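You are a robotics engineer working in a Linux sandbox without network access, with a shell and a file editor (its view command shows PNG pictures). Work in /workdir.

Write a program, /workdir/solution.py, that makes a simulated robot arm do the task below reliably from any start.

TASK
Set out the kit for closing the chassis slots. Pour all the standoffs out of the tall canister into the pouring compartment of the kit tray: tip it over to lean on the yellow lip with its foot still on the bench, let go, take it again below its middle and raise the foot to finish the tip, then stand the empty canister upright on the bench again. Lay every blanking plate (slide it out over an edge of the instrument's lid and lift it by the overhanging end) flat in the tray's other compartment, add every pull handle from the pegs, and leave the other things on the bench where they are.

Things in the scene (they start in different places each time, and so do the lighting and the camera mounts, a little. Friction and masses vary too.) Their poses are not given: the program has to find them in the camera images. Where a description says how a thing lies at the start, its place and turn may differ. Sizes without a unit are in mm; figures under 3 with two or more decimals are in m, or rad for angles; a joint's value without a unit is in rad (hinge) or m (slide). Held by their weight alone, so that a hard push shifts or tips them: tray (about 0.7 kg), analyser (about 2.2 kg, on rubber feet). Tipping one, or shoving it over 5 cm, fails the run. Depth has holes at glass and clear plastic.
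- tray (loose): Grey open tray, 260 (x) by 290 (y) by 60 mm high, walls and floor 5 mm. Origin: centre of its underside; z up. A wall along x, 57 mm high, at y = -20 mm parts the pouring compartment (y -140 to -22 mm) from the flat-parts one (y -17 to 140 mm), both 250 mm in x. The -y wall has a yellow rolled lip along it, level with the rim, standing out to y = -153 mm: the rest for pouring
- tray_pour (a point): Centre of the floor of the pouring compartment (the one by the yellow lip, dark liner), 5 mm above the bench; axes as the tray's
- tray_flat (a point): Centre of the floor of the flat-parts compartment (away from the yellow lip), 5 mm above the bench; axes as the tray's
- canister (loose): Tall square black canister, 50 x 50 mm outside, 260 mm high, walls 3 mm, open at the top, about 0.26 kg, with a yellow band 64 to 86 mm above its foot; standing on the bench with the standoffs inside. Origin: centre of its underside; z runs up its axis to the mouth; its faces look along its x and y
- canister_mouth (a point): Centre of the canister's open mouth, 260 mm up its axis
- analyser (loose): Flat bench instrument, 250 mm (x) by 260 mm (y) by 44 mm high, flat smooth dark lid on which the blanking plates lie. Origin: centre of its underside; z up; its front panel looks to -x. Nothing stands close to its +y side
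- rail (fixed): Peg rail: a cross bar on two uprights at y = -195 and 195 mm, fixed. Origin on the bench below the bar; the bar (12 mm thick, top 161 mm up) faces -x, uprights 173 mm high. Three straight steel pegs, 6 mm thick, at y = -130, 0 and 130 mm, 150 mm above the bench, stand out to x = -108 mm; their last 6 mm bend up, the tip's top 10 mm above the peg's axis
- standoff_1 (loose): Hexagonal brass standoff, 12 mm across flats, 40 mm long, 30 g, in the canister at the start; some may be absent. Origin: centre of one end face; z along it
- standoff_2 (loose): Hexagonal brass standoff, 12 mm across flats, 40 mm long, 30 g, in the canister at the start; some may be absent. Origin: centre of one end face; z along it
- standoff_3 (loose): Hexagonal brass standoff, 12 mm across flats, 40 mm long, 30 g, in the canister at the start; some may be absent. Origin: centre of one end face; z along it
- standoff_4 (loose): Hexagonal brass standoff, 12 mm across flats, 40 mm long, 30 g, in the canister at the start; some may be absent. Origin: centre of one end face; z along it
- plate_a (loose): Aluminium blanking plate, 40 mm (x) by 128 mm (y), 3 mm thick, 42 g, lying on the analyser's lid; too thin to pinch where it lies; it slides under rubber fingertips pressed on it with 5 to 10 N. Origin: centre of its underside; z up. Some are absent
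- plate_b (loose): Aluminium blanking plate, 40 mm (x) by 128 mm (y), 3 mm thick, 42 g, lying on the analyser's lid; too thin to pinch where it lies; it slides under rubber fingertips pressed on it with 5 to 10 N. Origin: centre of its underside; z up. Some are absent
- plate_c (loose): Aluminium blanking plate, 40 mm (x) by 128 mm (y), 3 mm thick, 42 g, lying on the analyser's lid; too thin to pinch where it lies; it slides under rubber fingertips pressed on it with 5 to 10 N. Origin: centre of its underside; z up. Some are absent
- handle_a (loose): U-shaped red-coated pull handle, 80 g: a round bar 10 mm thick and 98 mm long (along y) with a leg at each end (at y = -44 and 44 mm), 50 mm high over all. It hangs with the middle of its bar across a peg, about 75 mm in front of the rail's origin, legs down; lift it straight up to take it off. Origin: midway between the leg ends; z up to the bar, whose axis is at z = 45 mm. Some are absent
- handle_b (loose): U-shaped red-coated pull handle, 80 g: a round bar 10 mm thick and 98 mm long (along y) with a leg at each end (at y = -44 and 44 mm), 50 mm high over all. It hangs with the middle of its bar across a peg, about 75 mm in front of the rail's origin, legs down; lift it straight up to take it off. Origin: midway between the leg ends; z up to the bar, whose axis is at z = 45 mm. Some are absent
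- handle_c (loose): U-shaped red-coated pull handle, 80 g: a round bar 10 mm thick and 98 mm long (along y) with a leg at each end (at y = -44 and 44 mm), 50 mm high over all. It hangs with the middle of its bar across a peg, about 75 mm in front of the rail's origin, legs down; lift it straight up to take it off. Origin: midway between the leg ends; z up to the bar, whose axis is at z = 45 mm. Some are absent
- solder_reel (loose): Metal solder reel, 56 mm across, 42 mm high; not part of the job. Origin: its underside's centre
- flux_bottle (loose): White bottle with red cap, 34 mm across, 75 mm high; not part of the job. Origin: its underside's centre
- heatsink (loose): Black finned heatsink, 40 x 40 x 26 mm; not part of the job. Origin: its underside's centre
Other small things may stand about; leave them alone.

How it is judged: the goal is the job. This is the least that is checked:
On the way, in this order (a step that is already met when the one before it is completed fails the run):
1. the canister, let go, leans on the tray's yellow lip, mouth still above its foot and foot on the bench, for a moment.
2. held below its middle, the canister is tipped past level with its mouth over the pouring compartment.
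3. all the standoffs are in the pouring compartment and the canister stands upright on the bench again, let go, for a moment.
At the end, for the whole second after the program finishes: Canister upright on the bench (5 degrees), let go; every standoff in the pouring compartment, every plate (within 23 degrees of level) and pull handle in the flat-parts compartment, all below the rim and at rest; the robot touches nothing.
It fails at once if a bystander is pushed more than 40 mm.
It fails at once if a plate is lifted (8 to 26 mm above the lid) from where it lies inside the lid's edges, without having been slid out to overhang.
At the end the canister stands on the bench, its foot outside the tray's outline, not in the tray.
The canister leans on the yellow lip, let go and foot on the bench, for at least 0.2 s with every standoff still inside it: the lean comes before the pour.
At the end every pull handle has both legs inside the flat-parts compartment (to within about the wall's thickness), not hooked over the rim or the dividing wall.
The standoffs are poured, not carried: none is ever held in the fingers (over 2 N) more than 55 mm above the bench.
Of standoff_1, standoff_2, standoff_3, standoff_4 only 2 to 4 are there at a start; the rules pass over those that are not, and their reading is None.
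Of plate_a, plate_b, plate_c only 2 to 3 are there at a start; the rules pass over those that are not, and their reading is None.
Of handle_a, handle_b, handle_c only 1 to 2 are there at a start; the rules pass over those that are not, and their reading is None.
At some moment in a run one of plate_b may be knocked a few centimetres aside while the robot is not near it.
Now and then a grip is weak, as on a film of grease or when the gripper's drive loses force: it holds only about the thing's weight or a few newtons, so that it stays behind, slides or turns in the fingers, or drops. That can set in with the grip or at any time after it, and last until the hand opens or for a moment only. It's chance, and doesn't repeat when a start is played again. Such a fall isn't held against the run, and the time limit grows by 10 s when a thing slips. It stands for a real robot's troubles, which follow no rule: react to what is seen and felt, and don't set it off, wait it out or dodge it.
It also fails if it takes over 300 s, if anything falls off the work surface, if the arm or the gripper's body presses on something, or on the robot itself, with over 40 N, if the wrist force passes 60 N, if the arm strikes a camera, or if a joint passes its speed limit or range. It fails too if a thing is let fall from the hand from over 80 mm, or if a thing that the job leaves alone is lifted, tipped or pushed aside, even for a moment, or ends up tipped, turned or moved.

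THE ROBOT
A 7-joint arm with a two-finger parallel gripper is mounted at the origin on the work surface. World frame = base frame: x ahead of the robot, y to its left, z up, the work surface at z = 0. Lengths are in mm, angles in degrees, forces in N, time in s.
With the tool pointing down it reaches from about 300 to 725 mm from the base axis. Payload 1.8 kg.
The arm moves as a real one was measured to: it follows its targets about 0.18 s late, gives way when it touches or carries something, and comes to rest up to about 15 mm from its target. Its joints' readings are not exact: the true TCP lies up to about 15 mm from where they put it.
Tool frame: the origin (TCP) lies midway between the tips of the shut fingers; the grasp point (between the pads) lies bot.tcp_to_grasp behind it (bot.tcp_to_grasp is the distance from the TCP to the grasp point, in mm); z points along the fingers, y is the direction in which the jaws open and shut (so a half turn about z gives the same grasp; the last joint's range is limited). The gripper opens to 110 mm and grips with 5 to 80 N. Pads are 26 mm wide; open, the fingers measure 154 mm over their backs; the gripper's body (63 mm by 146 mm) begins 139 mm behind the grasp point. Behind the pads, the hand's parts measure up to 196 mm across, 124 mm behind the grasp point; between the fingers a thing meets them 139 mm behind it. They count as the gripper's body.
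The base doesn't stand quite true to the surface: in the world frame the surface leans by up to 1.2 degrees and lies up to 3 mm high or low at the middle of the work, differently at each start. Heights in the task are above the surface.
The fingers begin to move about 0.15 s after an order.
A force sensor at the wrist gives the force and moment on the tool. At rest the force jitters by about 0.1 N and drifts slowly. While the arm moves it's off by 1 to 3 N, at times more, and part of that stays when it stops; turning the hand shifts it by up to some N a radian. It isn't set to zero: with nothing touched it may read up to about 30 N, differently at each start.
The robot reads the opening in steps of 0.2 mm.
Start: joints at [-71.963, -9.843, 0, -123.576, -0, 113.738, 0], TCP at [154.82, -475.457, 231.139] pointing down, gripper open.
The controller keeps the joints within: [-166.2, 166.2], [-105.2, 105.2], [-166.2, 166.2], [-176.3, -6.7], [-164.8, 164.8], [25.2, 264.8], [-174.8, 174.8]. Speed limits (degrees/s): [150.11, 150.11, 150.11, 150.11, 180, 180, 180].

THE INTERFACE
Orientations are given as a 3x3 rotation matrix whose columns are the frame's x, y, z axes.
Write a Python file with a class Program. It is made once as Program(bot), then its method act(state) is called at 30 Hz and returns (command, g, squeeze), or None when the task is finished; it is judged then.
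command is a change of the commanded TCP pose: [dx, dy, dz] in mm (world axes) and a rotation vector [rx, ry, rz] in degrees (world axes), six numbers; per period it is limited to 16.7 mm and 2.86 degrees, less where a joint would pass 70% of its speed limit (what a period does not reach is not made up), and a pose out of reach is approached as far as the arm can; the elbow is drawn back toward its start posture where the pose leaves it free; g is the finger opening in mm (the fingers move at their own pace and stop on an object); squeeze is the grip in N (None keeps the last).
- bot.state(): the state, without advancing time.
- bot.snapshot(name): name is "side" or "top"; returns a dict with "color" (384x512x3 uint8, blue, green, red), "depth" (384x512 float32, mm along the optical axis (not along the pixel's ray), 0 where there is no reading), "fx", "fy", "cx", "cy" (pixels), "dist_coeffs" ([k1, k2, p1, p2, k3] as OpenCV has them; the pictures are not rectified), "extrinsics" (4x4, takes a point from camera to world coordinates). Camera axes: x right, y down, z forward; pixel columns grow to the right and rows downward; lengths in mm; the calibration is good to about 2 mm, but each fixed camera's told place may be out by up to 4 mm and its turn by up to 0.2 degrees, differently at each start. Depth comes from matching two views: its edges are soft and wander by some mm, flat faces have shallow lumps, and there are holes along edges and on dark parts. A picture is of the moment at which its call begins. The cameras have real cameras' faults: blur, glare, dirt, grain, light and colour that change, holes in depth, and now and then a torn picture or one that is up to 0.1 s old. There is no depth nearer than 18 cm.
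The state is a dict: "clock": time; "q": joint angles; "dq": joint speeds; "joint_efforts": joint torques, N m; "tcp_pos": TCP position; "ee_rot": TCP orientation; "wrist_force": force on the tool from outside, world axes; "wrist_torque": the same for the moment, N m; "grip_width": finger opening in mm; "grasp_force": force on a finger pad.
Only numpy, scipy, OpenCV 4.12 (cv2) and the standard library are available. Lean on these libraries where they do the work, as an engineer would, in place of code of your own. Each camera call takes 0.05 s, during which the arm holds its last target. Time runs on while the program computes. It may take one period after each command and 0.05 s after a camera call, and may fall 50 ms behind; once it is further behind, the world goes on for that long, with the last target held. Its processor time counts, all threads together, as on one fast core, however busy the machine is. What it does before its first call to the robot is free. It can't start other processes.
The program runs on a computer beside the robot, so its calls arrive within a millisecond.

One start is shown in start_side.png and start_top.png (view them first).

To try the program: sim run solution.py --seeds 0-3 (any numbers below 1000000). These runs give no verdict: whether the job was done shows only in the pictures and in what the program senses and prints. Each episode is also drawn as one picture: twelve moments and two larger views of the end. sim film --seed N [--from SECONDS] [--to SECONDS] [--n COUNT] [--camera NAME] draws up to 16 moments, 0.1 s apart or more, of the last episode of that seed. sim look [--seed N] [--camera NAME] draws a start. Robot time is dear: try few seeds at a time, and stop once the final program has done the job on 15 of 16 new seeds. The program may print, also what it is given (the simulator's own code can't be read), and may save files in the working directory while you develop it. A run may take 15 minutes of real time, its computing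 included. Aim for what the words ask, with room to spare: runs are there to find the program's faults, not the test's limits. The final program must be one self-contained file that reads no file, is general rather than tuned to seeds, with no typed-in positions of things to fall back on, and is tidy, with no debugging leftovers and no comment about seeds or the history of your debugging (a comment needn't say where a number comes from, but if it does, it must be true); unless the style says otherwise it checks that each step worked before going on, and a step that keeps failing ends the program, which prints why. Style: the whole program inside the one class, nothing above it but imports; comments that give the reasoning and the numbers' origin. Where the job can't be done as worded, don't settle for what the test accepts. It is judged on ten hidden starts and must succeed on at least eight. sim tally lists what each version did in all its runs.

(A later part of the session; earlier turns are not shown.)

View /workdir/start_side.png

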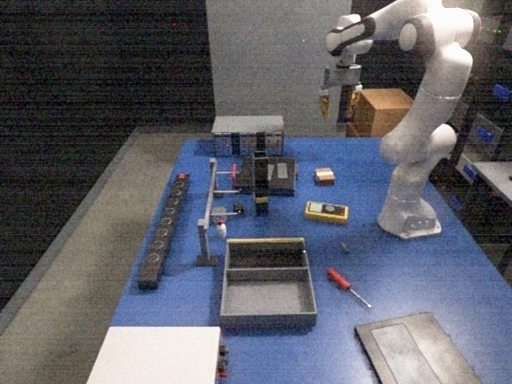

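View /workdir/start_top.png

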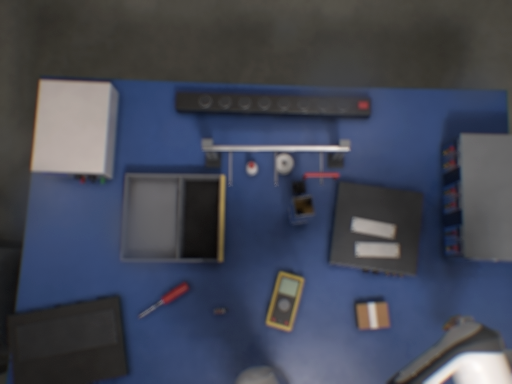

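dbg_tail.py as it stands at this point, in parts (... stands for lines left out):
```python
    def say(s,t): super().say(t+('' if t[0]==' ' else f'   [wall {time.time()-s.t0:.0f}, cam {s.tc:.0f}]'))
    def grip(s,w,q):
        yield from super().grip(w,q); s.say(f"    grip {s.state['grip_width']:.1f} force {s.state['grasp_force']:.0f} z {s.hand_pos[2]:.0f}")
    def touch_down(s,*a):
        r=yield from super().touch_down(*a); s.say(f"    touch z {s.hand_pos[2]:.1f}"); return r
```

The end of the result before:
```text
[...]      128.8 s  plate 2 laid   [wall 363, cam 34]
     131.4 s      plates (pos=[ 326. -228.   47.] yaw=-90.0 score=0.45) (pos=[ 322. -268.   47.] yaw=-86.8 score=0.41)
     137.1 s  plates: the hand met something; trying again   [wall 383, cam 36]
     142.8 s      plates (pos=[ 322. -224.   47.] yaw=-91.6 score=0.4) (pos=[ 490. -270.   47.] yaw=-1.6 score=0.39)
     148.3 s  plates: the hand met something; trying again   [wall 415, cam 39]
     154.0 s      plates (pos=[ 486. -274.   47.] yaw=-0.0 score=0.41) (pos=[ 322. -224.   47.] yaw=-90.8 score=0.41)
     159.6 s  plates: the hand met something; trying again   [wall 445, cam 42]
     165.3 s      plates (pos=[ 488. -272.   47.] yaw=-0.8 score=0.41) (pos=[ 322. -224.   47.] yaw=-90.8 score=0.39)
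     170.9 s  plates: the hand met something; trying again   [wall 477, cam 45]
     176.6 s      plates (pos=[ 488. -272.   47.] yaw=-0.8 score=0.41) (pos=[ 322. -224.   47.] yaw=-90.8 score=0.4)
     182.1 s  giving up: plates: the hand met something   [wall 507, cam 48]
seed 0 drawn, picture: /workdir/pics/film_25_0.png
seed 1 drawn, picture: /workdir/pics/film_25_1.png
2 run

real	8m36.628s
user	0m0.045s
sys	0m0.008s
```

```bash
cd /workdir; python3 -c "
from rp import *
sheet('r41672',[14,16,18,21]); lg('r41672',70,168); import shutil; a=cv2.imread('v/f.png'); sheet('r71732',[14,16,18,19]); cv2.imwrite('v/f.png',np.vstack([a,cv2.imread('v/f.png')]))"
```

View /workdir/v/f.png

View /workdir/pics/film_25_0.png

View /workdir/v/p.png

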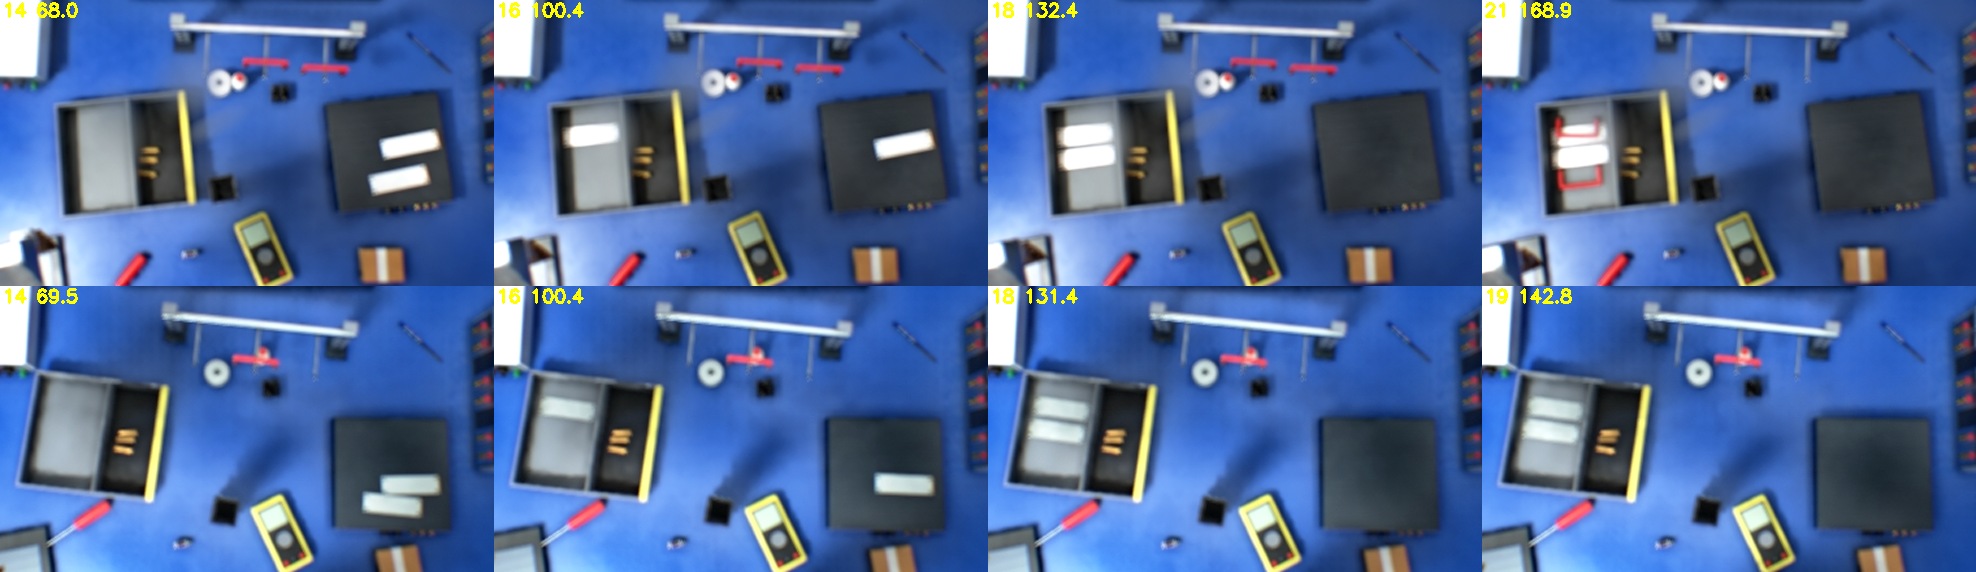

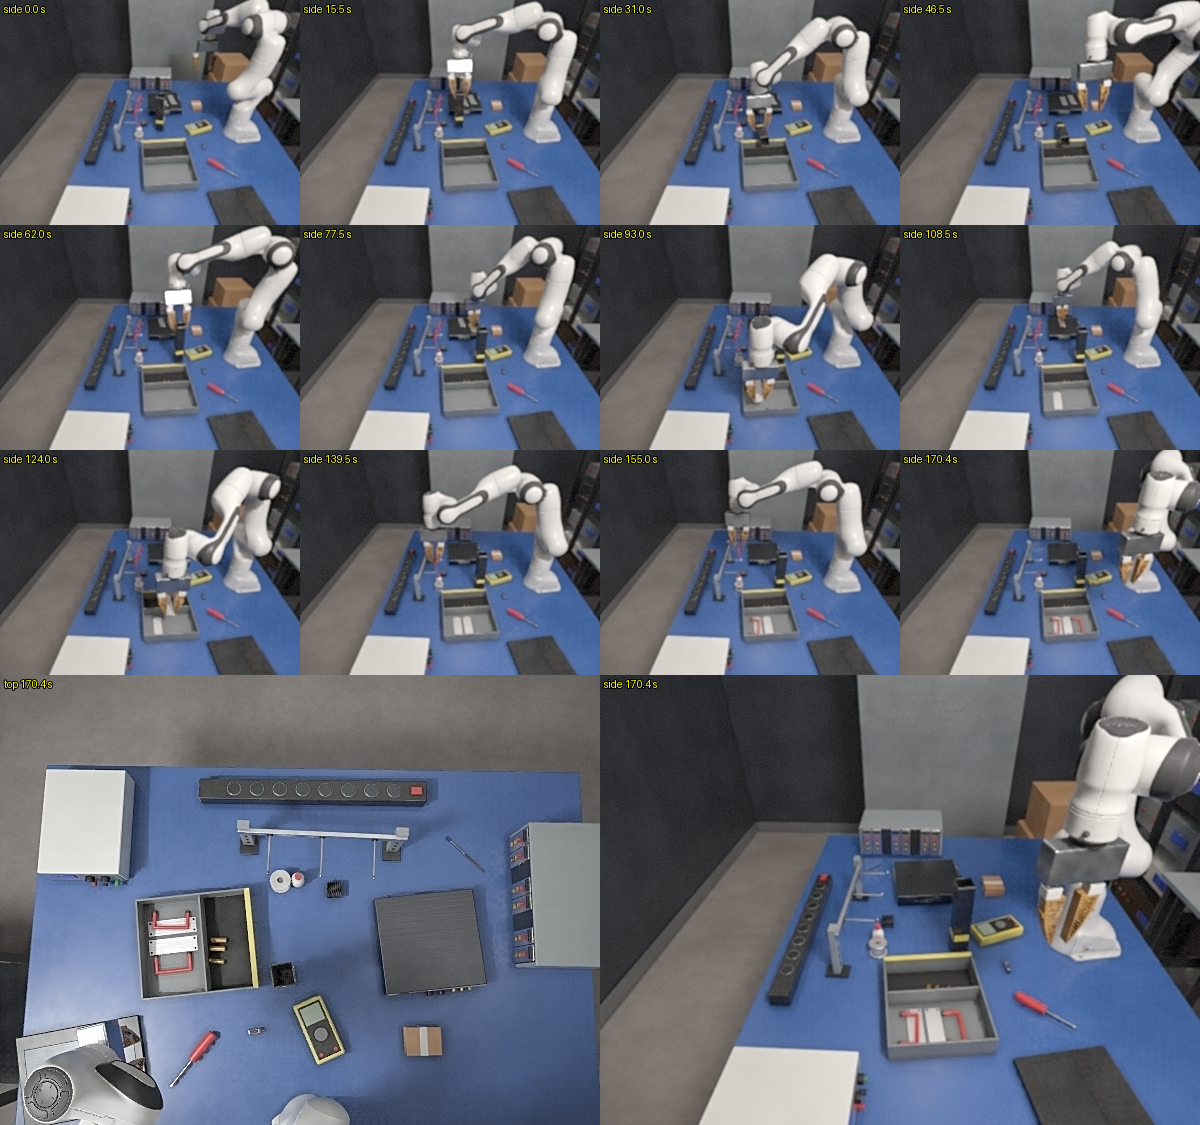

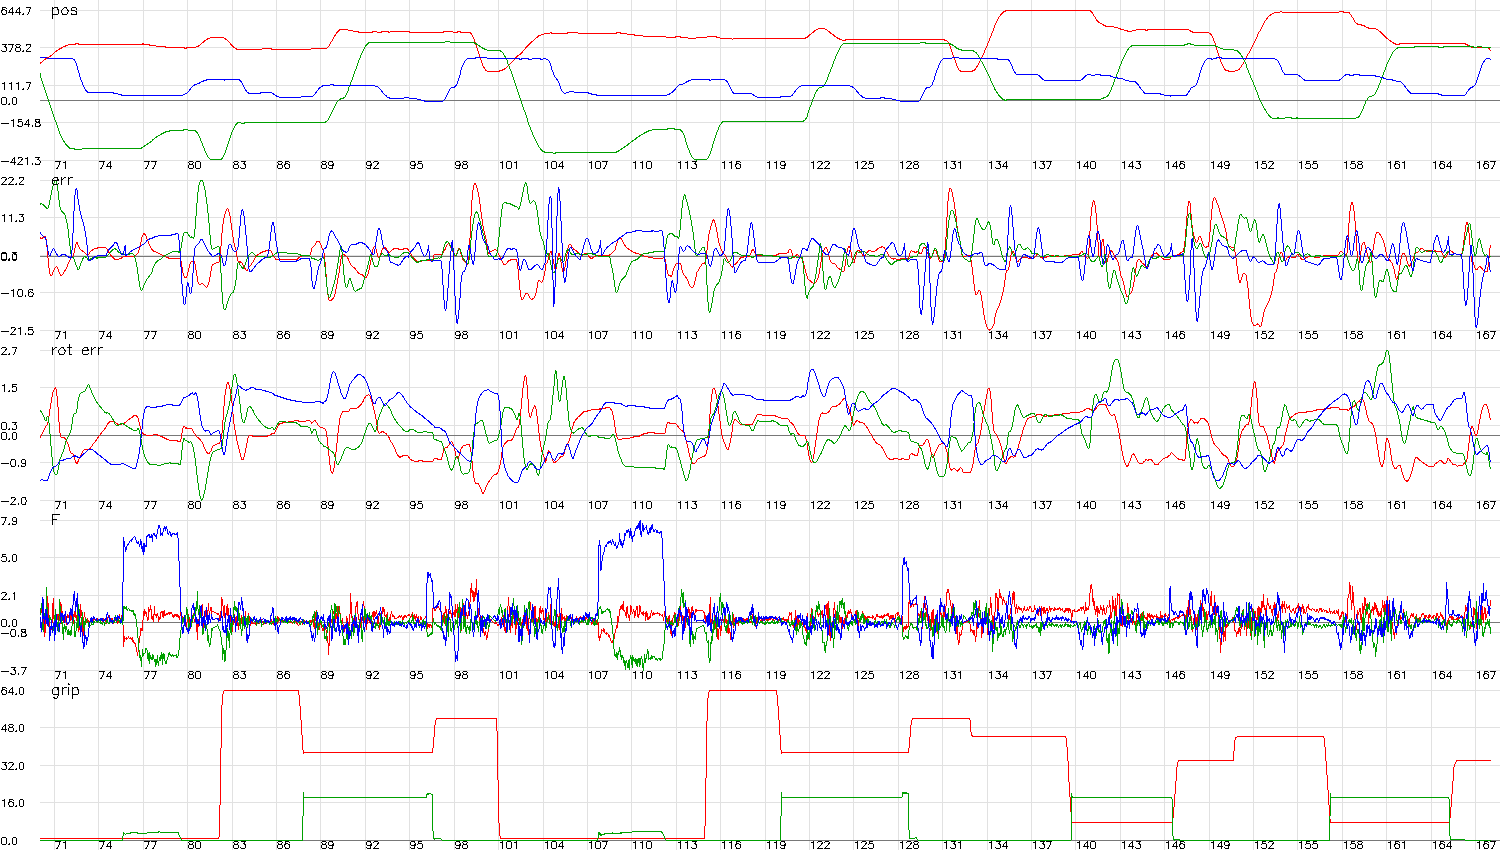

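```bash
cd /workdir; python3 - <<'E'
from ed import *
# ---- head
rep('a_head',"    CARRY_HEIGHT = 105   # what is carried clears the flux bottle (75) and the tray's rim (60)\n","    CARRY_HEIGHT = 195   # a plate that has swung down (112 long) still clears the flux bottle (75)\n")
rep('a_head',"        self.level, self.bench_z = np.eye(3), 0.0\n","        self.level, self.bench_z, self.height_error = np.eye(3), 0.0, 0.0\n")
rep('a_head',"        self.held_width = None\n","        self.held_width = None\n        self.poured = False\n        self.plate_contrast, self.plate_count = 0.0, 0\n        self.plates_laid, self.handles_laid = 0, 0\n")
# ---- vision
rep('b_vision','''        # With no plate left the spread is only grain; the floor keeps that from being stretched.
        image = np.clip((image - dark) / max(bright - dark, 0.6 * dark, 25), 0, 1).astype(np.float32)
''','''        # With no plate left the spread is only sheen and grain: earlier views keep it from being stretched.
        self.plate_contrast = max(self.plate_contrast, bright - dark)
        image = np.clip((image - dark) / max(bright - dark, 0.7 * self.plate_contrast, 25), 0, 1).astype(np.float32)
''')
between('b_vision',"    def sees_standoffs",None,'''    def all_poured(self, top, canister):
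        """Whether brass lies on the dark liner (one standoff covers 480 mm^2; the yellow lip is
        left out) and none shows down the standing canister, which is black when empty."""
        yellow = self.tint(top, "yellow")
        plan = self.plan_view(top, yellow, 12, self.tray.pos, 200)
        local = self.local(self.tray, self.cells(plan))
        liner = plan[0][(np.abs(local[..., 0]) < 122) & (local[..., 1] > -128) & (local[..., 1] < -24)]
        area = np.count_nonzero(liner > np.median(liner) + 0.2) * self.CELL ** 2
        inside = self.plan_view(top, yellow, 260, canister.pos, 14)[0].mean() - np.median(liner)
        self.say(f"    brass {area} inside {inside:.2f}")
        return area > 150 and inside < 0.3

    def find_droop(self, station):
        """How far the held plate has swung about the jaws (positive: its -y end down). Each angle
        is scored by where the cameras' depth meets the plate, less where they see through it."""
        angles = np.arange(-100 if station == 0 else 0, 101, 5)
        across, along = np.mgrid[-10:11:10, -56:57:8].reshape(2, -1)
        flat = np.column_stack([across, along - station, 0 * along])
        points = self.hand_pos + 9 * self.UP + np.vstack([flat @ self.canister_axes(self.tray.yaw, a).T for a in angles])
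        scores = np.zeros(len(angles))
        for name in ("top", "side"):
            view = self.capture(name, 1)
            rot, place = self.camera(view)
            u, v = self.project(view, points).round().astype(int).T
            beyond = view.depth[v.clip(0, 383), u.clip(0, 511)] - (points - place) @ rot[:, 2]
            scores += (1.0 * (np.abs(beyond) < 14) - (beyond > 30)).reshape(len(angles), -1).sum(1)
        self.say(f"    droop {dict(zip(angles[::2].tolist(), scores[::2].tolist()))}")
        droop = np.mean(angles[scores >= scores.max() - 2])
        return droop if abs(droop) > 14 else 0.0

    def find_stray_plate(self, top, missing):
        """A plate that has fallen outside the flat-parts compartment, if one is missing, or one that
        leans on a wall inside it: a rectangle that is brighter than the place was at the start."""
        cloud = self.cloud(top)
        height = np.nan_to_num(cloud[..., 2])
        compartment = SimpleNamespace(pos=self.on(self.tray, 0, self.FLAT_Y, 0), rot=self.tray.rot)
        raised = self.within(compartment, cloud, 103, 57) & (height > 26)
        if np.count_nonzero(raised) > 60:
            evidence = (self.within(compartment, cloud, 150, 110) & (height > self.bare_height + 10)).astype(float)
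        elif missing:
            now, then = (cv2.blur(view.colour[..., 2], (3, 3)) for view in (top, self.first_view))
            evidence = np.clip(np.log(now / np.maximum(then, np.median(then)) + 1e-3) / 0.6, 0, 1)
            evidence[self.within(compartment, cloud, 128, 82) | (height > 110)] = 0
        else:
            return None
        plate = self.match(self.plan_view(top, evidence, 20, self.WORK, 520), [(0, 0, 42, 120)], np.arange(-45, 135, 7.5), 10)
        if plate.score < 0.35:
            return None
        plate.height = np.median(height[self.within(plate, cloud, 12, 15)])
        return plate

    def find_stray_handle(self, top):
        """A handle that has fallen outside the flat-parts compartment or over its wall: red that
        was not there at the start and is not seen through the compartment's opening."""
        then = self.tint(self.first_view, "red")
        for bar in self.hung_at_start:
            box = self.project(top, [self.on(bar, x, y, z) for x in (-9, 9) for y in (-54, 54) for z in (113, 163)])
            cv2.fillConvexPoly(then, cv2.convexHull(box.round().astype(np.int32)), 0)
        red = np.clip(self.tint(top, "red") - cv2.dilate(then, np.ones((5, 5))), 0, 1)
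        cloud = self.cloud(top)
        red[cloud[..., 2] > 130] = 0
        plan = self.plan_view(top, red, 58, self.WORK, 520)
        compartment = SimpleNamespace(pos=self.on(self.tray, 0, self.FLAT_Y, 0), rot=self.tray.rot)
        cells = self.cells(plan)
        outside = (plan[0] > 0.4) & ~self.within(compartment, cells, 131, 85)
        _, labels, stats, _ = cv2.connectedComponentsWithStats(outside.astype(np.uint8))
        if len(stats) < 2 or stats[1:, cv2.CC_STAT_AREA].max() * self.CELL ** 2 < 250:
            return None
        middle = cells[labels == 1 + np.argmax(stats[1:, cv2.CC_STAT_AREA])].mean(0)
        near = (red > 0.4) & (np.linalg.norm(cloud[..., :2] - middle[:2], axis=2) < 80)
        height = max(np.median(cloud[near, 2]), 8) if near.any() else 8
        handle = self.match(self.plan_view(top, red, height, middle, 150),
                            [(0, 0, 10, 98), (20, -44, 50, 10), (20, 44, 50, 10)], np.arange(-180, 180, 10), 8)
        return handle if handle.score > 0.2 else None

''')
# ---- motion
rep('c_motion',"self.level @ pos - self.UP * self.bench_z, self.level @ rot","self.level @ pos - self.UP * (self.bench_z + self.height_error), self.level @ rot")
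between('c_motion',"    def move(","    def wait(",'''    def move(self, pos, rot=None, speed=440, limit=22):
        """A straight move. It peaks at speed, 72 degrees/s and 1.4 m/s^2 at the most, which leaves
        the feedback room under the controller's 500 mm/s and 86 degrees/s."""
        start, start_rot = self.pos, self.rot
        turn = np.zeros(3) if rot is None else self.rotvec(rot @ start_rot.T)
        length = np.linalg.norm(pos - start)
        for u in self.ease(max(1.5 * length / speed, 1.5 * np.linalg.norm(turn) / 72, np.sqrt(6 * length / 1400))):
            yield self.drive(start + u * (pos - start), self.matrix(u * turn) @ start_rot, limit)

''')
between('c_motion',"    def settle(","    def travel(",'''    def settle(self, tolerance=2.0):
        """Wait out the lag, then up to a second more for the hand to come within tolerance."""
        yield from self.wait(0.25)
        for _ in range(self.RATE):
            if np.linalg.norm(self.pos - self.hand_pos) < tolerance:
                return
            yield self.drive(self.pos, self.rot)

    def rise(self, height, speed=440):
        if self.pos[2] < height - 1:
            yield from self.move(np.append(self.pos[:2], height), speed=speed)

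''')
between('c_motion',"    def touch_down(","    def jaws(",'''    def touch_down(self, depth, expected=True):
        """Go down at 20 mm/s until the upward force grows by 2.5 N (slow moves disturb the sensor
        by about 1 N). Returns the force that was felt before the touch."""
        yield from self.settle(3.0)
        free = self.force()[2]
        for _ in range(int(depth / 20 * self.RATE)):
            yield self.drive(self.pos - self.UP * 20 / self.RATE, self.rot)
            if self.force()[2] - free > 2.5:
                self.pos = np.append(self.pos[:2], self.hand_pos[2])
                return free
        if expected:
            raise RuntimeError("nothing was felt where there should be a surface")
        return free

''')
between('c_motion',"    def tray_points(","    # ------------------------------------------------------------------ the first",'''    def obstacles(self):
        """Points of the clutter, the rail and the tops of the tray's walls."""
        walls = [(x, y) for x in range(-130, 131, 10) for y in (self.LIP_Y, -137, -20, 143)]
        walls += [(x, y) for x in (-128, 128) for y in range(-150, 146, 10)]
        return np.vstack([self.clutter, self.rail_points(), [self.on(self.tray, x, y, 60) for x, y in walls]])

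    def canister_points(self, radius):
        return np.array([self.canister.pos + self.turn(a) @ [radius, 0, z] for a in range(0, 360, 20) for z in range(0, 261, 26)])

''')
between('c_motion',"        self.plate_count = len(","        self.canister = self.find","        self.hung_at_start = list(self.hanging)\n        self.plate_count = len(self.find_plates(top))\n")
between('c_motion',"        self.poured, self.plate_top",None,'''        self.choose_lane()
        self.choose_parking()
        self.say(f"found {self.plate_count} plates and {len(self.hanging)} handles")
        # The depth has put the bench up to 9 mm out for the hand, so the tray's floor (5) is felt.
        self.opening = 0.0
        yield from self.travel(self.on(self.tray, 0, self.FLAT_Y, 28), self.tool(0))
        yield from self.touch_down(45)
        self.height_error = self.hand_pos[2] - 5
        self.sense(self.state)
        self.aim_at_hand()

    def look(self, everything=True):
        """A top view. With the hand beside the tray the arm hides nothing from either camera;
        from anywhere over the tray it leaves the lid and the pegs in sight."""
        pos = self.on(self.tray, -230, 90, self.TRAVEL_HEIGHT)
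        if not everything and self.local(self.tray, self.pos)[1] > 20:
            yield from self.rise(self.TRAVEL_HEIGHT)
        elif np.linalg.norm(self.pos - pos) > 1:
            yield from self.travel(pos, self.tool(15))
            yield from self.wait(0.2)
        return self.capture("top")

''')
# ---- task
rep('d_task',"        room = cKDTree(np.vstack([self.clutter, self.tray_points(), self.rail_points()])[:, :2]).query(spots)[0]\n",
"        spots = spots[self.local(self.tray, np.pad(spots, ((0, 0), (0, 1))))[:, 1] < self.LIP_Y]\n        room = cKDTree(self.obstacles()[:, :2]).query(spots)[0]\n")
between('d_task',"    def take_canister","    def swing",'''    def reach_canister(self, edge, yaw, slope, station, rake, opening):
        pos, rot = self.hand_on(edge, yaw, slope, station, rake)
        self.opening = opening
        yield from self.travel(pos - 80 * rot[:, 2], rot)
        yield from self.settle(4.0)
        yield from self.move(pos, speed=130, limit=12)
        yield from self.settle()

    def carry_upright(self, foot, yaw, goal, goal_yaw, rake):
        """With the fingers open round its top, take the standing canister, carry it and set it
        down. It is kept just off the bench where the way is free, so that a slip only stands it
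        down again. The fingers would then drag it over, so its weight (2.5 N empty) is watched."""
        obstacles = self.obstacles()
        via, clearance = self.route(foot, goal, obstacles, 60)
        at_start = np.linalg.norm(obstacles[:, :2] - foot[:2], axis=1).min()
        lift = 14 if clearance > min(38, at_start - 4) else 85

        def pose(xy, z, turn):
            return self.hand_on(np.append(xy[:2], z) + self.turn(turn) @ [0, 25, 0], turn, 90, 225, rake)

        empty_handed = np.mean(self.lifts)
        yield from self.grip(50, 20)
        self.squeeze = 50.0
        yield from self.move(*pose(foot, lift, yaw), speed=80)
        yield from self.wait(0.5)
        trail = deque([(self.pos, self.rot)], maxlen=16)
        # It is turned only on the second leg: at the start a bystander may be almost touching it.
        for xy, turn in ((via, yaw), (goal, goal_yaw)):
            for command in self.move(*pose(xy, lift, turn), speed=110):
                trail.append((self.pos, self.rot))
                self.minw = min(getattr(self, "minw", 9), empty_handed - np.mean(self.lifts))
                if empty_handed - np.mean(self.lifts) < 0.8:
                    yield command
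                    yield from self.move(trail[0][0] - lift * self.UP, trail[0][1], speed=80)
                    yield from self.settle()
                    raise RuntimeError("its weight has left the hand")
                yield command
        self.say(f"    min weight {self.minw:.2f} lift {lift}"); self.minw = 9
        yield from self.move(*pose(goal, 10, goal_yaw), speed=110)
        yield from self.touch_down(30)

''')
rep('c_motion',"        self.state = state\n","        self.state = state\n        self.lifts.append(state[\"wrist_force\"][2])\n")
rep('a_head',"        self.sense(bot.state())\n","        self.lifts = deque(maxlen=8)  # the last quarter second of upward wrist force\n        self.sense(bot.state())\n")
rep('d_task',"self.take_canister(canister.pos + self.turn(yaw) @ [0, 25, 0], yaw, 90, 225, 30, 90, 20)","self.reach_canister(canister.pos + self.turn(yaw) @ [0, 25, 0], yaw, 90, 225, 30, 90)")
rep('d_task',"self.take_canister(canister.edge, canister.yaw, canister.slope, station, 90, 68, 60)\n","self.reach_canister(canister.edge, canister.yaw, canister.slope, station, 90, 68)\n        yield from self.grip(50, 60)\n")
rep('d_task',"self.take_canister(canister.edge, canister.yaw, canister.slope, 225, rake, 80, 20)\n","self.reach_canister(canister.edge, canister.yaw, canister.slope, 225, rake, 80)\n        yield from self.grip(50, 20)\n")
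rep('d_task',"        if self.poured:\n","        if self.poured:\n            # Letting go for a moment lets it settle square on its foot.\n            yield from self.settle()\n            yield from self.release(66)\n            yield from self.wait(0.3)\n")
rep('d_task',"self.take_canister(self.on(canister, 0, 25, 0), canister.yaw, 90, 225, 20, 90, 20)","self.reach_canister(self.on(canister, 0, 25, 0), canister.yaw, 90, 225, 20, 90)")
rep('d_task',"self.sees_standoffs","self.all_poured")
rep('d_task',"abs(end - start) / 18","abs(end - start) / 21")
between('d_task',"    def tall_points","    def lengthwise",'''    def carry(self, goal, rot):
        """Carry what is held round the rail and the canister to a point over the tray. The fingers
        are 50 to 60 mm wide each way at the height of the canister's top."""
        via, _ = self.route(self.pos, goal, np.vstack([self.rail_points(), self.canister_points(50)]), 70)
        yield from self.move(np.append(via, max(self.pos[2], goal[2])), speed=350)
        yield from self.move(goal, rot, speed=350)

''')
rep('d_task','''        points = np.vstack([self.clutter[~self.within(self.lid, self.clutter, 145, 145)], self.rail_points(),
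                            [self.canister.pos + z * self.UP for z in range(0, 261, 20)]])
''','''        points = np.vstack([self.obstacles(), self.canister_points(35)])
        points = points[~self.within(self.lid, points, 145, 145) | (points[:, 2] > 100)]
''')
rep('d_task',"press + 14 * self.UP","press + 12 * self.UP")
rep('d_task',"        self.plate_top = self.hand_pos[2]\n","")
rep('d_task',"/ 55 + 0.3), np.ones(12)","/ 65 + 0.3), np.ones(12)")
rep('d_task',"self.plate_top + 25), speed=80)","self.LID_TOP + 28), speed=100)")
between('d_task',"    def lay_plate",None,'''    def lay_plate(self, station):
        """Lay the plate, held station mm from its middle, lengthwise across the compartment. The
        three places are 54 mm apart, the outer ones as far as lets the fingers clear the walls."""
        x = (54, 0, -54)[self.plates_laid % 3]
        yield from self.rise(self.CARRY_HEIGHT, speed=220)
        yield from self.carry(self.on(self.tray, x, self.FLAT_Y + station, self.CARRY_HEIGHT), self.tool(self.tray.yaw))
        yield from self.settle(3.0)
        droop = self.find_droop(station)
        if droop:
            # Its low end is stood on the floor, 18 mm further from the wall for safety, and the hand
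            # follows the arc about that end with the lightest grip, so that the plate swings back.
            self.say(f"the plate has swung down by {droop:.0f} degrees")
            side = np.sign(droop)
            length = 64 + side * station

            def on_arc(angle, above):
                s, c = abs(np.sin(np.radians(angle))), np.cos(np.radians(angle))
                return self.on(self.tray, x, self.FLAT_Y + side * (length * c + 18 * s - 64), max(length * s - 6 + above, 16))

            yield from self.move(on_arc(droop, 75), speed=80)
            yield from self.wait(0.8)
            yield from self.move(on_arc(droop, 15), speed=100)
            self.squeeze = 5.0
            for u in self.ease(0.6 + abs(droop) / 30):
                yield self.drive(on_arc(droop * (1 - u), 15 * max(1 - 6 * u, 0)), self.rot)
        else:
            yield from self.move(self.on(self.tray, x, self.FLAT_Y + station, 75), speed=300, limit=10)
            yield from self.settle()
            yield from self.move(self.on(self.tray, x, self.FLAT_Y + station, 17), speed=110, limit=10)
        yield from self.touch_down(30)
        yield from self.move(self.pos + 1.5 * self.UP)
        yield from self.release(52)
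        yield from self.rise(70, speed=200)

    def plate_step(self):
        plates = self.find_plates((yield from self.look(everything=False)))
        if not plates:
            top = yield from self.look()
            plates = self.find_plates(top)
        self.plate_count = max(self.plate_count, self.plates_laid + len(plates))
        if not plates:
            missing = self.plates_laid < self.plate_count
            stray = self.find_stray_plate(top, missing)
            if stray is None:
                if missing:
                    self.say("a plate was dropped and is nowhere outside its compartment: taken to be in it")
                return True
            yield from self.pick_up_stray(stray, 40, (0,), 56, max(stray.height - 12, -8))
            yield from self.lay_plate(0)
            self.plates_laid += missing
            return False
        # One that overhangs already goes first, else the nearest: that frees the side away from the pegs.
        plates = sorted(map(self.lengthwise, plates), key=lambda p: (self.inset(p) > 27, self.local(self.lid, p.pos)[0]))
        plate = plates[0]
        if self.inset(plate) > 27:
            expected = yield from self.slide_out(plate, plates[1:])
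            yield from self.travel(self.on(self.lid, -20, -100, 130), self.tool(0), 100)
            yield from self.wait(0.25)
            seen = self.find_plates(self.capture("top"))
            if any(np.linalg.norm(p.pos - plate.pos) < 12 < self.inset(p) - 15 for p in seen):
                raise RuntimeError("the plate did not follow the fingertips")
            near = [p for p in seen if np.linalg.norm(p.pos - expected.pos) < 35]
            # The arm's glare can wash the plate out; then it is taken to be where it was slid to.
            plate = self.lengthwise(min(near, key=self.inset)) if near else expected
            if self.inset(plate) > 27:
                raise RuntimeError("the plate does not overhang enough")
        # The pads, 26 wide, take the plate's edges near its end, with the tips 9 mm below it. The
        # grip is light because the thin edges sink into the pads.
        station = 48
        self.opening = 64.0
        yield from self.travel(self.on(plate, 0, station, self.LID_TOP + 22), self.tool(plate.yaw), self.pos[2])
        yield from self.settle(3.0)
        yield from self.move(self.on(plate, 0, station, self.LID_TOP - 9), speed=60, limit=8)
        yield from self.settle()
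        yield from self.grip(40, 18)
        yield from self.lay_plate(station)
        self.plates_laid += 1
        self.say(f"plate {self.plates_laid} laid")
        return False

    def pick_up_stray(self, thing, width, stations, opening, lowest):
        """Pinch a fallen thing across its x axis, at the station that leaves the hand most room,
        with the fingertips at the height lowest or on whatever they meet first."""
        self.say("picking up what was dropped")
        points, rot = np.vstack([self.obstacles(), self.canister_points(35)]), self.tool(thing.yaw)
        station = max(stations, key=lambda s: min(self.hand_gap(self.on(thing, 0, s, 8), rot, opening, points), 15))
        self.opening = opening
        yield from self.travel(self.on(thing, 0, station, 100), rot)
        yield from self.settle()
        yield from self.move(self.on(thing, 0, station, lowest + 32), speed=60, limit=8)
        yield from self.touch_down(32, expected=False)
        yield from self.grip(width, 18)
        return station

    # ------------------------------------------------------------------ the handles

    def take_off_peg(self, bar):
        """The peg is under the bar's middle, so the pads (26 wide) take the bar 27 mm to one side."""
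        station = 27
        self.opening = 44.0
        yield from self.travel(self.on(bar, 0, station, self.BAR_HEIGHT + 30), self.tool(bar.yaw))
        yield from self.settle(3.0)
        yield from self.move(self.on(bar, 0, station, self.BAR_HEIGHT - 14), speed=80, limit=10)
        yield from self.settle()
        yield from self.grip(10, 18)
        # Straight up until the legs' ends, 31 below the fingertips, are over the pegs' tips (160).
        yield from self.rise(self.CARRY_HEIGHT + 5, speed=100)
        yield from self.move(self.on(bar, -85, station, self.pos[2]), speed=250)
        return station

    def handle_step(self):
        self.hanging = self.find_hanging_handles((yield from self.look(everything=False)))
        if not self.hanging:
            top = yield from self.look()
            self.hanging = self.find_hanging_handles(top)
        rot = self.tool(self.tray.yaw)
        if self.hanging:
            station = yield from self.take_off_peg(self.hanging.pop(0))
            # It is set down on its legs leaning by 25 degrees, so that it falls flat the way it leans.
            rot = self.matrix(-25 * self.tray.rot[:, 1]) @ rot
        else:
            stray = self.find_stray_handle(top)
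            if stray is None:
                return True
            yield from self.pick_up_stray(stray, 10, (0, 20, -20), 30, max(stray.pos[2] - 22, -8))
            yield from self.rise(self.CARRY_HEIGHT, speed=150)
            station = 0
        place = self.on(self.tray, (60, -30)[self.handles_laid % 2], self.FLAT_Y + station, 0)
        yield from self.carry(place + 160 * self.UP, rot)
        yield from self.move(place + 54 * self.UP, speed=150, limit=10)
        yield from self.touch_down(60)
        yield from self.release(34)
        self.handles_laid += 1
        yield from self.withdraw(60)
        self.say(f"handle {self.handles_laid} laid")
        return False
''')
E
sed -i 's/def touch_down(s,\*a):/def touch_down(s,*a,**k):/; s/super().touch_down(\*a)/super().touch_down(*a,**k)/; s/'"'canister')}/'canister','hung_at_start','plate_contrast','hand_pos')}/" dbg_tail.py
cat >> dbg_tail.py <<'E'
    def find_stray_plate(s,*a): return s.show('strayplate',super().find_stray_plate(*a))
    def find_stray_handle(s,*a): return s.show('strayhandle',super().find_stray_handle(*a))
E
sh mk.sh; python3 -c "
from rp import *
import time
for t,I in(('r71732',(14,16,18,19,20)),('r41672',(14,18,21))):
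  V=views(t); p=prog(V,14); p.hung_at_start=p.find_hanging_handles(V[0][1]); p.find_plates(V[0][1]); p.choose_parking(); print(p.parking)
  for i in I:
    v=V[i][1]; t0=time.process_time(); print(i,[round(x.score,2) for x in p.find_plates(v)],p.find_stray_plate(v,True),p.find_stray_handle(v) if i==21 else '',p.all_poured(v,p.canister),time.process_time()-t0)
"; time sim run dev.py --seeds 4-7 > o.txt; cut -c1-220 o.txt
```

```text
[310.  60.   0.]
   0.0 s      brass 3348.0 inside 0.00
14 [0.57, 0.68] namespace(pos=array([ 360., -392.,   20.]), yaw=np.float64(6.0), rot=array([[ 0.9945219 , -0.10452846,  0.        ],
       [ 0.10452846,  0.9945219 ,  0.        ],
       [ 0.        ,  0.        ,  1.        ]]), score=0.7474891543388367, height=np.float64(49.84812145113676))  True 1.3802478139999996
   0.0 s      brass 3208.0 inside 0.00
16 [0.72] namespace(pos=array([ 362., -392.,   20.]), yaw=np.float64(2.999999999999999), rot=array([[ 0.99862953, -0.05233596,  0.        ],
       [ 0.05233596,  0.99862953,  0.        ],
       [ 0.        ,  0.        ,  1.        ]]), score=0.7432464361190796, height=np.float64(48.337654696088066))  True 1.0812819889999994
   0.0 s      brass 3192.0 inside 0.00
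18 [] namespace(pos=array([428., 282.,  20.]), yaw=np.float64(81.0), rot=array([[ 0.15643447, -0.98768834,  0.        ],
       [ 0.98768834,  0.15643447,  0.        ],
       [ 0.        ,  0.        ,  1.        ]]), score=0.41532066464424133, height=np.float64(6.671123191075253))  True 0.8191498279999996
   0.0 s      brass 3104.0 inside 0.00
19 [] namespace(pos=array([478., 272.,  20.]), yaw=np.float64(76.5), rot=array([[ 0.23344536, -0.97236992,  0.        ],
       [ 0.97236992,  0.23344536,  0.        ],
       [ 0.        ,  0.        ,  1.        ]]), score=0.3883815109729767, height=np.float64(7.663480097001184))  True 0.8259127699999995
   0.0 s      brass 3116.0 inside 0.00
20 [] namespace(pos=array([248., -14.,  20.]), yaw=np.float64(114.0), rot=array([[-0.40673664, -0.91354546,  0.        ],
       [ 0.91354546, -0.40673664,  0.        ],
       [ 0.        ,  0.        ,  1.        ]]), score=0.38939499855041504, height=np.float64(-4.119297158768632))  True 0.830444
[370.  60.   0.]
   0.0 s      brass 3888.0 inside 0.02
14 [0.76, 0.71] namespace(pos=array([ 490., -378.,   20.]), yaw=np.float64(9.0), rot=array([[ 0.98768834, -0.15643447,  0.        ],
       [ 0.15643447,  0.98768834,  0.        ],
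       [ 0.        ,  0.        ,  1.        ]]), score=0.4647449254989624, height=np.float64(46.33046334570918))  True 1.3539296889999992
   0.0 s      brass 3676.0 inside 0.01
18 [] None  True 0.8066377060000001
   0.0 s      brass 3676.0 inside 0.00
21 [] None None True 0.8714688129999999
seed 4: ran (81.63 s, 2.43 s of it while the program computed)
  peaks (forces smoothed over 0.04 s; joint_speed as a share of its limit): {'wrist_N': 14.52, 'joint_speed': 0.53}
  printed:
    TAG runs/r77722
       6.8 s  hand-eye fit from 4 views; top camera moved [-1.3 -2.9  2.7]   [wall 29, cam 21]
       6.8 s      handles (pos=[646.2 -27.1 158. ] yaw=3.4 score=0.71)
       6.8 s      plates (pos=[ 418. -296.   47.] yaw=-2.0 score=0.78) (pos=[ 482. -286.   47.] yaw=0.4 score=0.8)
       6.8 s      upright (pos=[513.8 -67.1   0. ] yaw=-18.6 slope=90.0)
       6.8 s  pouring at 50 mm along the lip with 3 mm of room   [wall 31, cam 21]
       6.8 s      tray [525. 298.   0.] -7 lid [ 480. -306.   44.] -4 park [310. 100.   0.] lane (50, 150, 75)
       6.8 s  found 2 plates and 1 handles   [wall 31, cam 21]
      11.9 s      touch z 1.4
      11.9 s  canister at 90 degrees, not poured   [wall 37, cam 21]
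      17.5 s      grip 49.0 force 20 z 209
      18.8 s      min weight 2.92 lift 14
      20.2 s      touch z 210.0
      27.1 s      tilted (edge=[543.7  -9.    0. ] yaw=-7.2 slope=21.9 on_lip=1.0)
      27.1 s  canister at 22 degrees, not poured   [wall 73, cam 26]
      32.4 s      grip 48.1 force 60 z 34
      48.5 s      tilted (edge=[531.8 -18.4   0. ] yaw=-8.5 slope=20.6 on_lip=1.0)
      48.5 s  canister at 21 degrees, poured   [wall 149, cam 32]
      54.0 s      grip 49.3 force 20 z 88
      60.4 s      grip 49.0 force 20 z 199
      64.8 s      min weight 2.25 lift 14
      67.0 s      touch z 197.5
      70.2 s  canister: the canister is not to be seen; trying again   [wall 224, cam 37]
      72.8 s  canister: the canister is not to be seen; trying again   [wall 237, cam 42]
      75.2 s  canister: the canister is not to be seen; trying again   [wall 247, cam 47]
      77.5 s  canister: the canister is not to be seen; trying again   [wall 259, cam 52]
      79.9 s  giving up: canister: the canister is not to be seen   [wall 268, cam 56]
seed 5: ran (161.61 s, 3.89 s of it while the program computed)
  peaks (forces smoothed over 0.04 s; joint_speed as a share of its limit): {'wrist_N': 15.11, 'joint_speed': 0.53}
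  printed:
    TAG runs/r44984
       6.8 s  hand-eye fit from 4 views; top camera moved [-1.8 -1.3  1.9]   [wall 30, cam 22]
       6.8 s      handles (pos=[591.5 151.1 158. ] yaw=7.4 score=0.32)
       6.8 s      plates (pos=[ 432. -322.   47.] yaw=-11.6 score=0.73) (pos=[ 500. -364.   47.] yaw=-10.0 score=0.67) (pos=[ 364. -354.   47.] yaw=-0.0 score=0.76)
       6.8 s      upright (pos=[487.1  11.1   0. ] yaw=-13.5 slope=90.0)
       6.8 s  pouring at 0 mm along the lip with 32 mm of room   [wall 32, cam 22]
       6.8 s      tray [438. 304.   0.] 5 lid [ 436. -342.   44.] -7 park [310.  50.   0.] lane (0, 165, 75)
       6.8 s  found 3 plates and 1 handles   [wall 32, cam 22]
      12.0 s      touch z -0.3
      12.0 s  canister at 90 degrees, not poured   [wall 39, cam 22]
      17.4 s      grip 49.0 force 20 z 209
      18.8 s      min weight 2.14 lift 14
      20.2 s      touch z 210.2
      27.2 s      tilted (edge=[472.5 -11.7   0. ] yaw=6.3 slope=20.0 on_lip=1.0)
      27.2 s  canister at 20 degrees, not poured   [wall 74, cam 27]
      32.5 s      grip 47.9 force 60 z 31
      47.5 s      tilted (edge=[468. -19.   0.] yaw=6.0 slope=19.0 on_lip=1.0)
      47.5 s  canister at 19 degrees, poured   [wall 141, cam 32]
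      52.2 s      grip 49.3 force 20 z 83
      58.8 s      grip 49.0 force 20 z 199
      62.1 s      min weight 1.61 lift 14
      64.2 s      touch z 197.5
      67.5 s      upright (pos=[312.7  41.2   0. ] yaw=3.3 slope=90.0)
      67.5 s      brass 1528.0 inside 0.00
      67.5 s  canister at 90 degrees, poured   [wall 216, cam 37]
      67.5 s      plates (pos=[ 364. -354.   47.] yaw=-0.0 score=0.76) (pos=[ 472. -332.   47.] yaw=-17.2 score=0.64) (pos=[ 512. -370.   47.] yaw=-13.6 score=0.62)
      73.1 s      touch z 48.1
      78.3 s      plates (pos=[ 372. -218.   47.] yaw=2.0 score=0.71) (pos=[ 478. -312.   47.] yaw=-17.2 score=0.53) (pos=[ 518. -368.   47.] yaw=-8.8 score=0.51)
      83.4 s      grip 37.2 force 18 z 34
      87.3 s      droop {0: 62.0, 10: 38.0, 20: 18.0, 30: 13.0, 40: 7.0, 50: 8.0, 60: 5.0, 70: -13.0, 80: -20.0, 90: -23.0, 100: -23.0}
      91.2 s      touch z 4.5
      92.5 s  plate 1 laid   [wall 294, cam 45]
      93.5 s      plates (pos=[ 472. -330.   47.] yaw=-17.2 score=0.66) (pos=[ 512. -368.   47.] yaw=-13.6 score=0.65)
      98.7 s      touch z 47.7
     103.3 s      plates (pos=[ 516. -366.   47.] yaw=-13.6 score=0.67) (pos=[ 496. -236.   47.] yaw=-14.0 score=0.72)
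     108.3 s      grip 37.2 force 18 z 34
     112.2 s      droop {0: 57.0, 10: 38.0, 20: 19.0, 30: 11.0, 40: 8.0, 50: 7.0, 60: 7.0, 70: -7.0, 80: -18.0, 90: -22.0, 100: -24.0}
     116.4 s      touch z 4.8
     117.7 s  plate 2 laid   [wall 363, cam 50]
     118.6 s      plates (pos=[ 514. -370.   47.] yaw=-14.0 score=0.73)
     123.8 s      touch z 48.2
     129.0 s      plates (pos=[ 540. -238.   47.] yaw=-12.4 score=0.71)
     133.8 s      grip 37.2 force 18 z 34
     138.0 s      droop {0: 44.0, 10: 46.0, 20: 27.0, 30: 14.0, 40: 9.0, 50: 7.0, 60: 5.0, 70: -14.0, 80: -20.0, 90: -23.0, 100: -25.0}
     142.1 s      touch z 4.3
     143.4 s  plate 3 laid   [wall 451, cam 57]
     144.4 s      plates 
     145.7 s      plates 
     145.7 s      strayplate None
     145.7 s      handles (pos=[591.5 153.1 158. ] yaw=7.4 score=0.3)
     151.2 s      grip 6.1 force 18 z 144
     156.5 s      touch z 37.8
     157.7 s  handle 1 laid   [wall 513, cam 65]
     158.6 s      handles 
     160.0 s      handles 
     160.0 s      strayhandle None
     160.0 s  finished   [wall 522, cam 69]
seed 6: ran (113.99 s, 2.16 s of it while the program computed)
  peaks (forces smoothed over 0.04 s; joint_speed as a share of its limit): {'wrist_N': 29.45, 'joint_speed': 0.56}
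  printed:
    TAG runs/r61021
       6.8 s  hand-eye fit from 4 views; top camera moved [-2.  -2.7  1.5]   [wall 29, cam 21]
       6.8 s      handles (pos=[630.3 -71.4 158. ] yaw=-6.2 score=0.73) (pos=[ 626.1 -202.8  158. ] yaw=-4.6 score=0.75)
       6.8 s      plates (pos=[ 478. -290.   47.] yaw=-2.4 score=0.74) (pos=[ 408. -294.   47.] yaw=-0.0 score=0.74) (pos=[ 340. -288.   47.] yaw=15.2 score=0.75)
       6.8 s      upright (pos=[511.9  69.3   0. ] yaw=0.8 slope=90.0)
       6.8 s  pouring at -70 mm along the lip with 20 mm of room   [wall 32, cam 21]
       6.8 s      tray [488. 348.   0.] 2 lid [ 410. -300.   44.] 7 park [310. 120.   0.] lane (-70, 150, 75)
       6.8 s  found 3 plates and 2 handles   [wall 32, cam 21]
      11.4 s      touch z 11.2
      11.4 s  canister at 90 degrees, not poured   [wall 37, cam 21]
      16.7 s      grip 49.3 force 20 z 209
      20.4 s      min weight 2.53 lift 14
      21.5 s      touch z 209.8
      28.3 s      tilted (edge=[438.4  37.1   0. ] yaw=3.5 slope=21.0 on_lip=1.0)
      28.3 s  canister at 21 degrees, not poured   [wall 77, cam 27]
      33.4 s      grip 47.9 force 60 z 32
      52.8 s      tilted (edge=[ 421.3 -153.9    0. ] yaw=0.5 slope=0.1 on_lip=0.0)
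      52.8 s  canister at 0 degrees, poured   [wall 149, cam 33]
      57.5 s      grip 49.0 force 20 z 15
      65.0 s  canister: the fingers closed to 0 mm, not 50; trying again   [wall 178, cam 33]
      68.4 s      tilted (edge=[430.7 -95.3   0. ] yaw=18.1 slope=2.3 on_lip=0.0)
      68.4 s  canister at 2 degrees, poured   [wall 190, cam 38]
      74.3 s      grip 49.0 force 20 z 22
      81.6 s      grip 49.0 force 20 z 205
      87.7 s      min weight 2.09 lift 85
      90.1 s      touch z 204.9
      92.9 s      upright (pos=[304.5 125.    0. ] yaw=17.3 slope=90.0)
      92.9 s      brass 0.0 inside 0.04
      92.9 s  canister at 90 degrees, not poured   [wall 253, cam 43]
      97.1 s      grip 49.0 force 20 z 207
     104.6 s      min weight 2.18 lift 85
     105.6 s  canister: the hand met something; trying again   [wall 282, cam 43]
     108.7 s      tilted (edge=[ 438.4 -417.4    0. ] yaw=-65.6 slope=-2.1 on_lip=0.0)
     108.7 s  canister at -2 degrees, not poured   [wall 292, cam 47]
     112.5 s  canister: the hand met something; trying again   [wall 299, cam 47]
     112.7 s  giving up: the hand met something   [wall 300, cam 47]
seed 7: ran (187.98 s, 4.32 s of it while the program computed)
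  peaks (forces smoothed over 0.04 s; joint_speed as a share of its limit): {'wrist_N': 14.05, 'joint_speed': 0.69}
  printed:
    TAG runs/r14198
       6.8 s  hand-eye fit from 4 views; top camera moved [-1.  -0.6  2. ]   [wall 30, cam 22]
       6.8 s      handles (pos=[632.1 -81.1 158. ] yaw=-3.2 score=0.68) (pos=[ 626.6 -213.   158. ] yaw=-2.4 score=0.74)
       6.8 s      plates (pos=[ 486. -352.   47.] yaw=13.6 score=0.75) (pos=[ 412. -344.   47.] yaw=12.4 score=0.75) (pos=[ 348. -354.   47.] yaw=8.0 score=0.72)
       6.8 s      upright (pos=[524.7 -17.3   0. ] yaw=23.8 slope=90.0)
       6.8 s  pouring at 0 mm along the lip with 47 mm of room   [wall 33, cam 22]
       6.8 s      tray [482. 297.   0.] -6 lid [ 416. -350.   44.] 6 park [310.  30.   0.] lane (0, 165, 75)
       6.8 s  found 3 plates and 2 handles   [wall 33, cam 22]
      12.1 s      touch z -1.9
      12.1 s  canister at 90 degrees, not poured   [wall 40, cam 22]
      17.4 s      grip 49.0 force 19 z 208
      19.3 s      min weight 2.06 lift 14
      21.4 s      touch z 209.6
      28.4 s      tilted (edge=[458.1 -19.8   0. ] yaw=-4.7 slope=20.1 on_lip=1.0)
      28.4 s  canister at 20 degrees, not poured   [wall 85, cam 28]
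      33.8 s      grip 47.7 force 60 z 31
      48.9 s      tilted (edge=[449.6 -26.7   0. ] yaw=-5.9 slope=19.1 on_lip=1.0)
      48.9 s  canister at 19 degrees, poured   [wall 161, cam 33]
      53.7 s      grip 49.5 force 10 z 84
      54.7 s  canister: it slipped out of the fingers; trying again   [wall 242, cam 33]
      58.1 s      tilted (edge=[455.3 -39.4   0. ] yaw=-15.1 slope=17.8 on_lip=1.0)
      58.1 s  canister at 18 degrees, poured   [wall 261, cam 38]
      62.9 s      grip 49.0 force 20 z 79
      69.5 s      grip 49.0 force 20 z 199
      72.5 s      min weight 1.71 lift 14
      74.5 s      touch z 199.3
      77.9 s      upright (pos=[312.4  22.3   0. ] yaw=-12.2 slope=90.0)
      77.9 s      brass 3380.0 inside 0.02
      77.9 s  canister at 90 degrees, poured   [wall 334, cam 42]
      77.9 s      plates (pos=[ 486. -352.   47.] yaw=13.6 score=0.75) (pos=[ 378. -330.   47.] yaw=15.2 score=0.51) (pos=[ 338. -352.   47.] yaw=14.8 score=0.76)
      83.6 s      touch z 47.7
      88.4 s      plates (pos=[ 486. -348.   47.] yaw=14.8 score=0.66) (pos=[ 316. -244.   47.] yaw=13.2 score=0.58) (pos=[ 380. -314.   47.] yaw=16.4 score=0.52)
      93.5 s      grip 33.8 force 18 z 33
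      97.5 s      droop {0: 44.0, 10: 37.0, 20: 21.0, 30: 13.0, 40: 11.0, 50: 9.0, 60: 9.0, 70: -6.0, 80: -13.0, 90: -20.0, 100: -19.0}
     101.2 s      touch z 4.0
     102.6 s  plate 1 laid   [wall 419, cam 47]
     103.5 s      plates (pos=[ 486. -352.   47.] yaw=13.6 score=0.74) (pos=[ 382. -326.   47.] yaw=14.8 score=0.73)
     108.8 s      touch z 47.1
     113.3 s      plates (pos=[ 486. -350.   47.] yaw=14.4 score=0.71) (pos=[ 366. -240.   47.] yaw=17.6 score=0.66)
     118.2 s      grip 33.8 force 18 z 34
     122.1 s      droop {0: 50.0, 10: 50.0, 20: 25.0, 30: 15.0, 40: 10.0, 50: 8.0, 60: 8.0, 70: -8.0, 80: -15.0, 90: -18.0, 100: -22.0}
     126.0 s      touch z 4.2
     127.4 s  plate 2 laid   [wall 530, cam 55]
     128.4 s      plates (pos=[ 486. -352.   47.] yaw=13.6 score=0.74)
     133.5 s      touch z 46.2
     138.6 s      plates (pos=[ 462. -230.   47.] yaw=17.6 score=0.69)
     143.6 s      grip 33.8 force 18 z 34
     147.6 s      droop {0: 53.0, 10: 50.0, 20: 30.0, 30: 16.0, 40: 14.0, 50: 11.0, 60: 9.0, 70: -10.0, 80: -15.0, 90: -21.0, 100: -21.0}
     150.6 s      touch z 4.2
     151.9 s  plate 3 laid   [wall 611, cam 60]
     152.9 s      plates 
     154.1 s      plates 
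     154.1 s      strayplate None
     154.1 s      handles (pos=[632.1 -81.1 158. ] yaw=-3.2 score=0.71) (pos=[ 626.6 -213.   158. ] yaw=-2.4 score=0.73)
     160.1 s      grip 6.1 force 18 z 144
     166.3 s      touch z 38.4
     167.5 s  handle 1 laid   [wall 678, cam 67]
     168.5 s      handles (pos=[ 626.6 -213.   158. ] yaw=-2.4 score=0.73)
     174.5 s      grip 6.1 force 18 z 143
     182.9 s      touch z 34.8
     184.1 s  handle 2 laid   [wall 760, cam 69]
     185.0 s      handles 
     186.2 s      handles 
     186.2 s      strayhandle None
     186.2 s  finished   [wall 774, cam 74]
seed 4 drawn, picture: /workdir/pics/film_29_4.png
seed 5 drawn, picture: /workdir/pics/film_29_5.png
seed 6 drawn, picture: /workdir/pics/film_29_6.png
seed 7 drawn, picture: /workdir/pics/film_29_7.png
4 run

real	13m10.790s
user	0m0.038s
sys	0m0.009s
```

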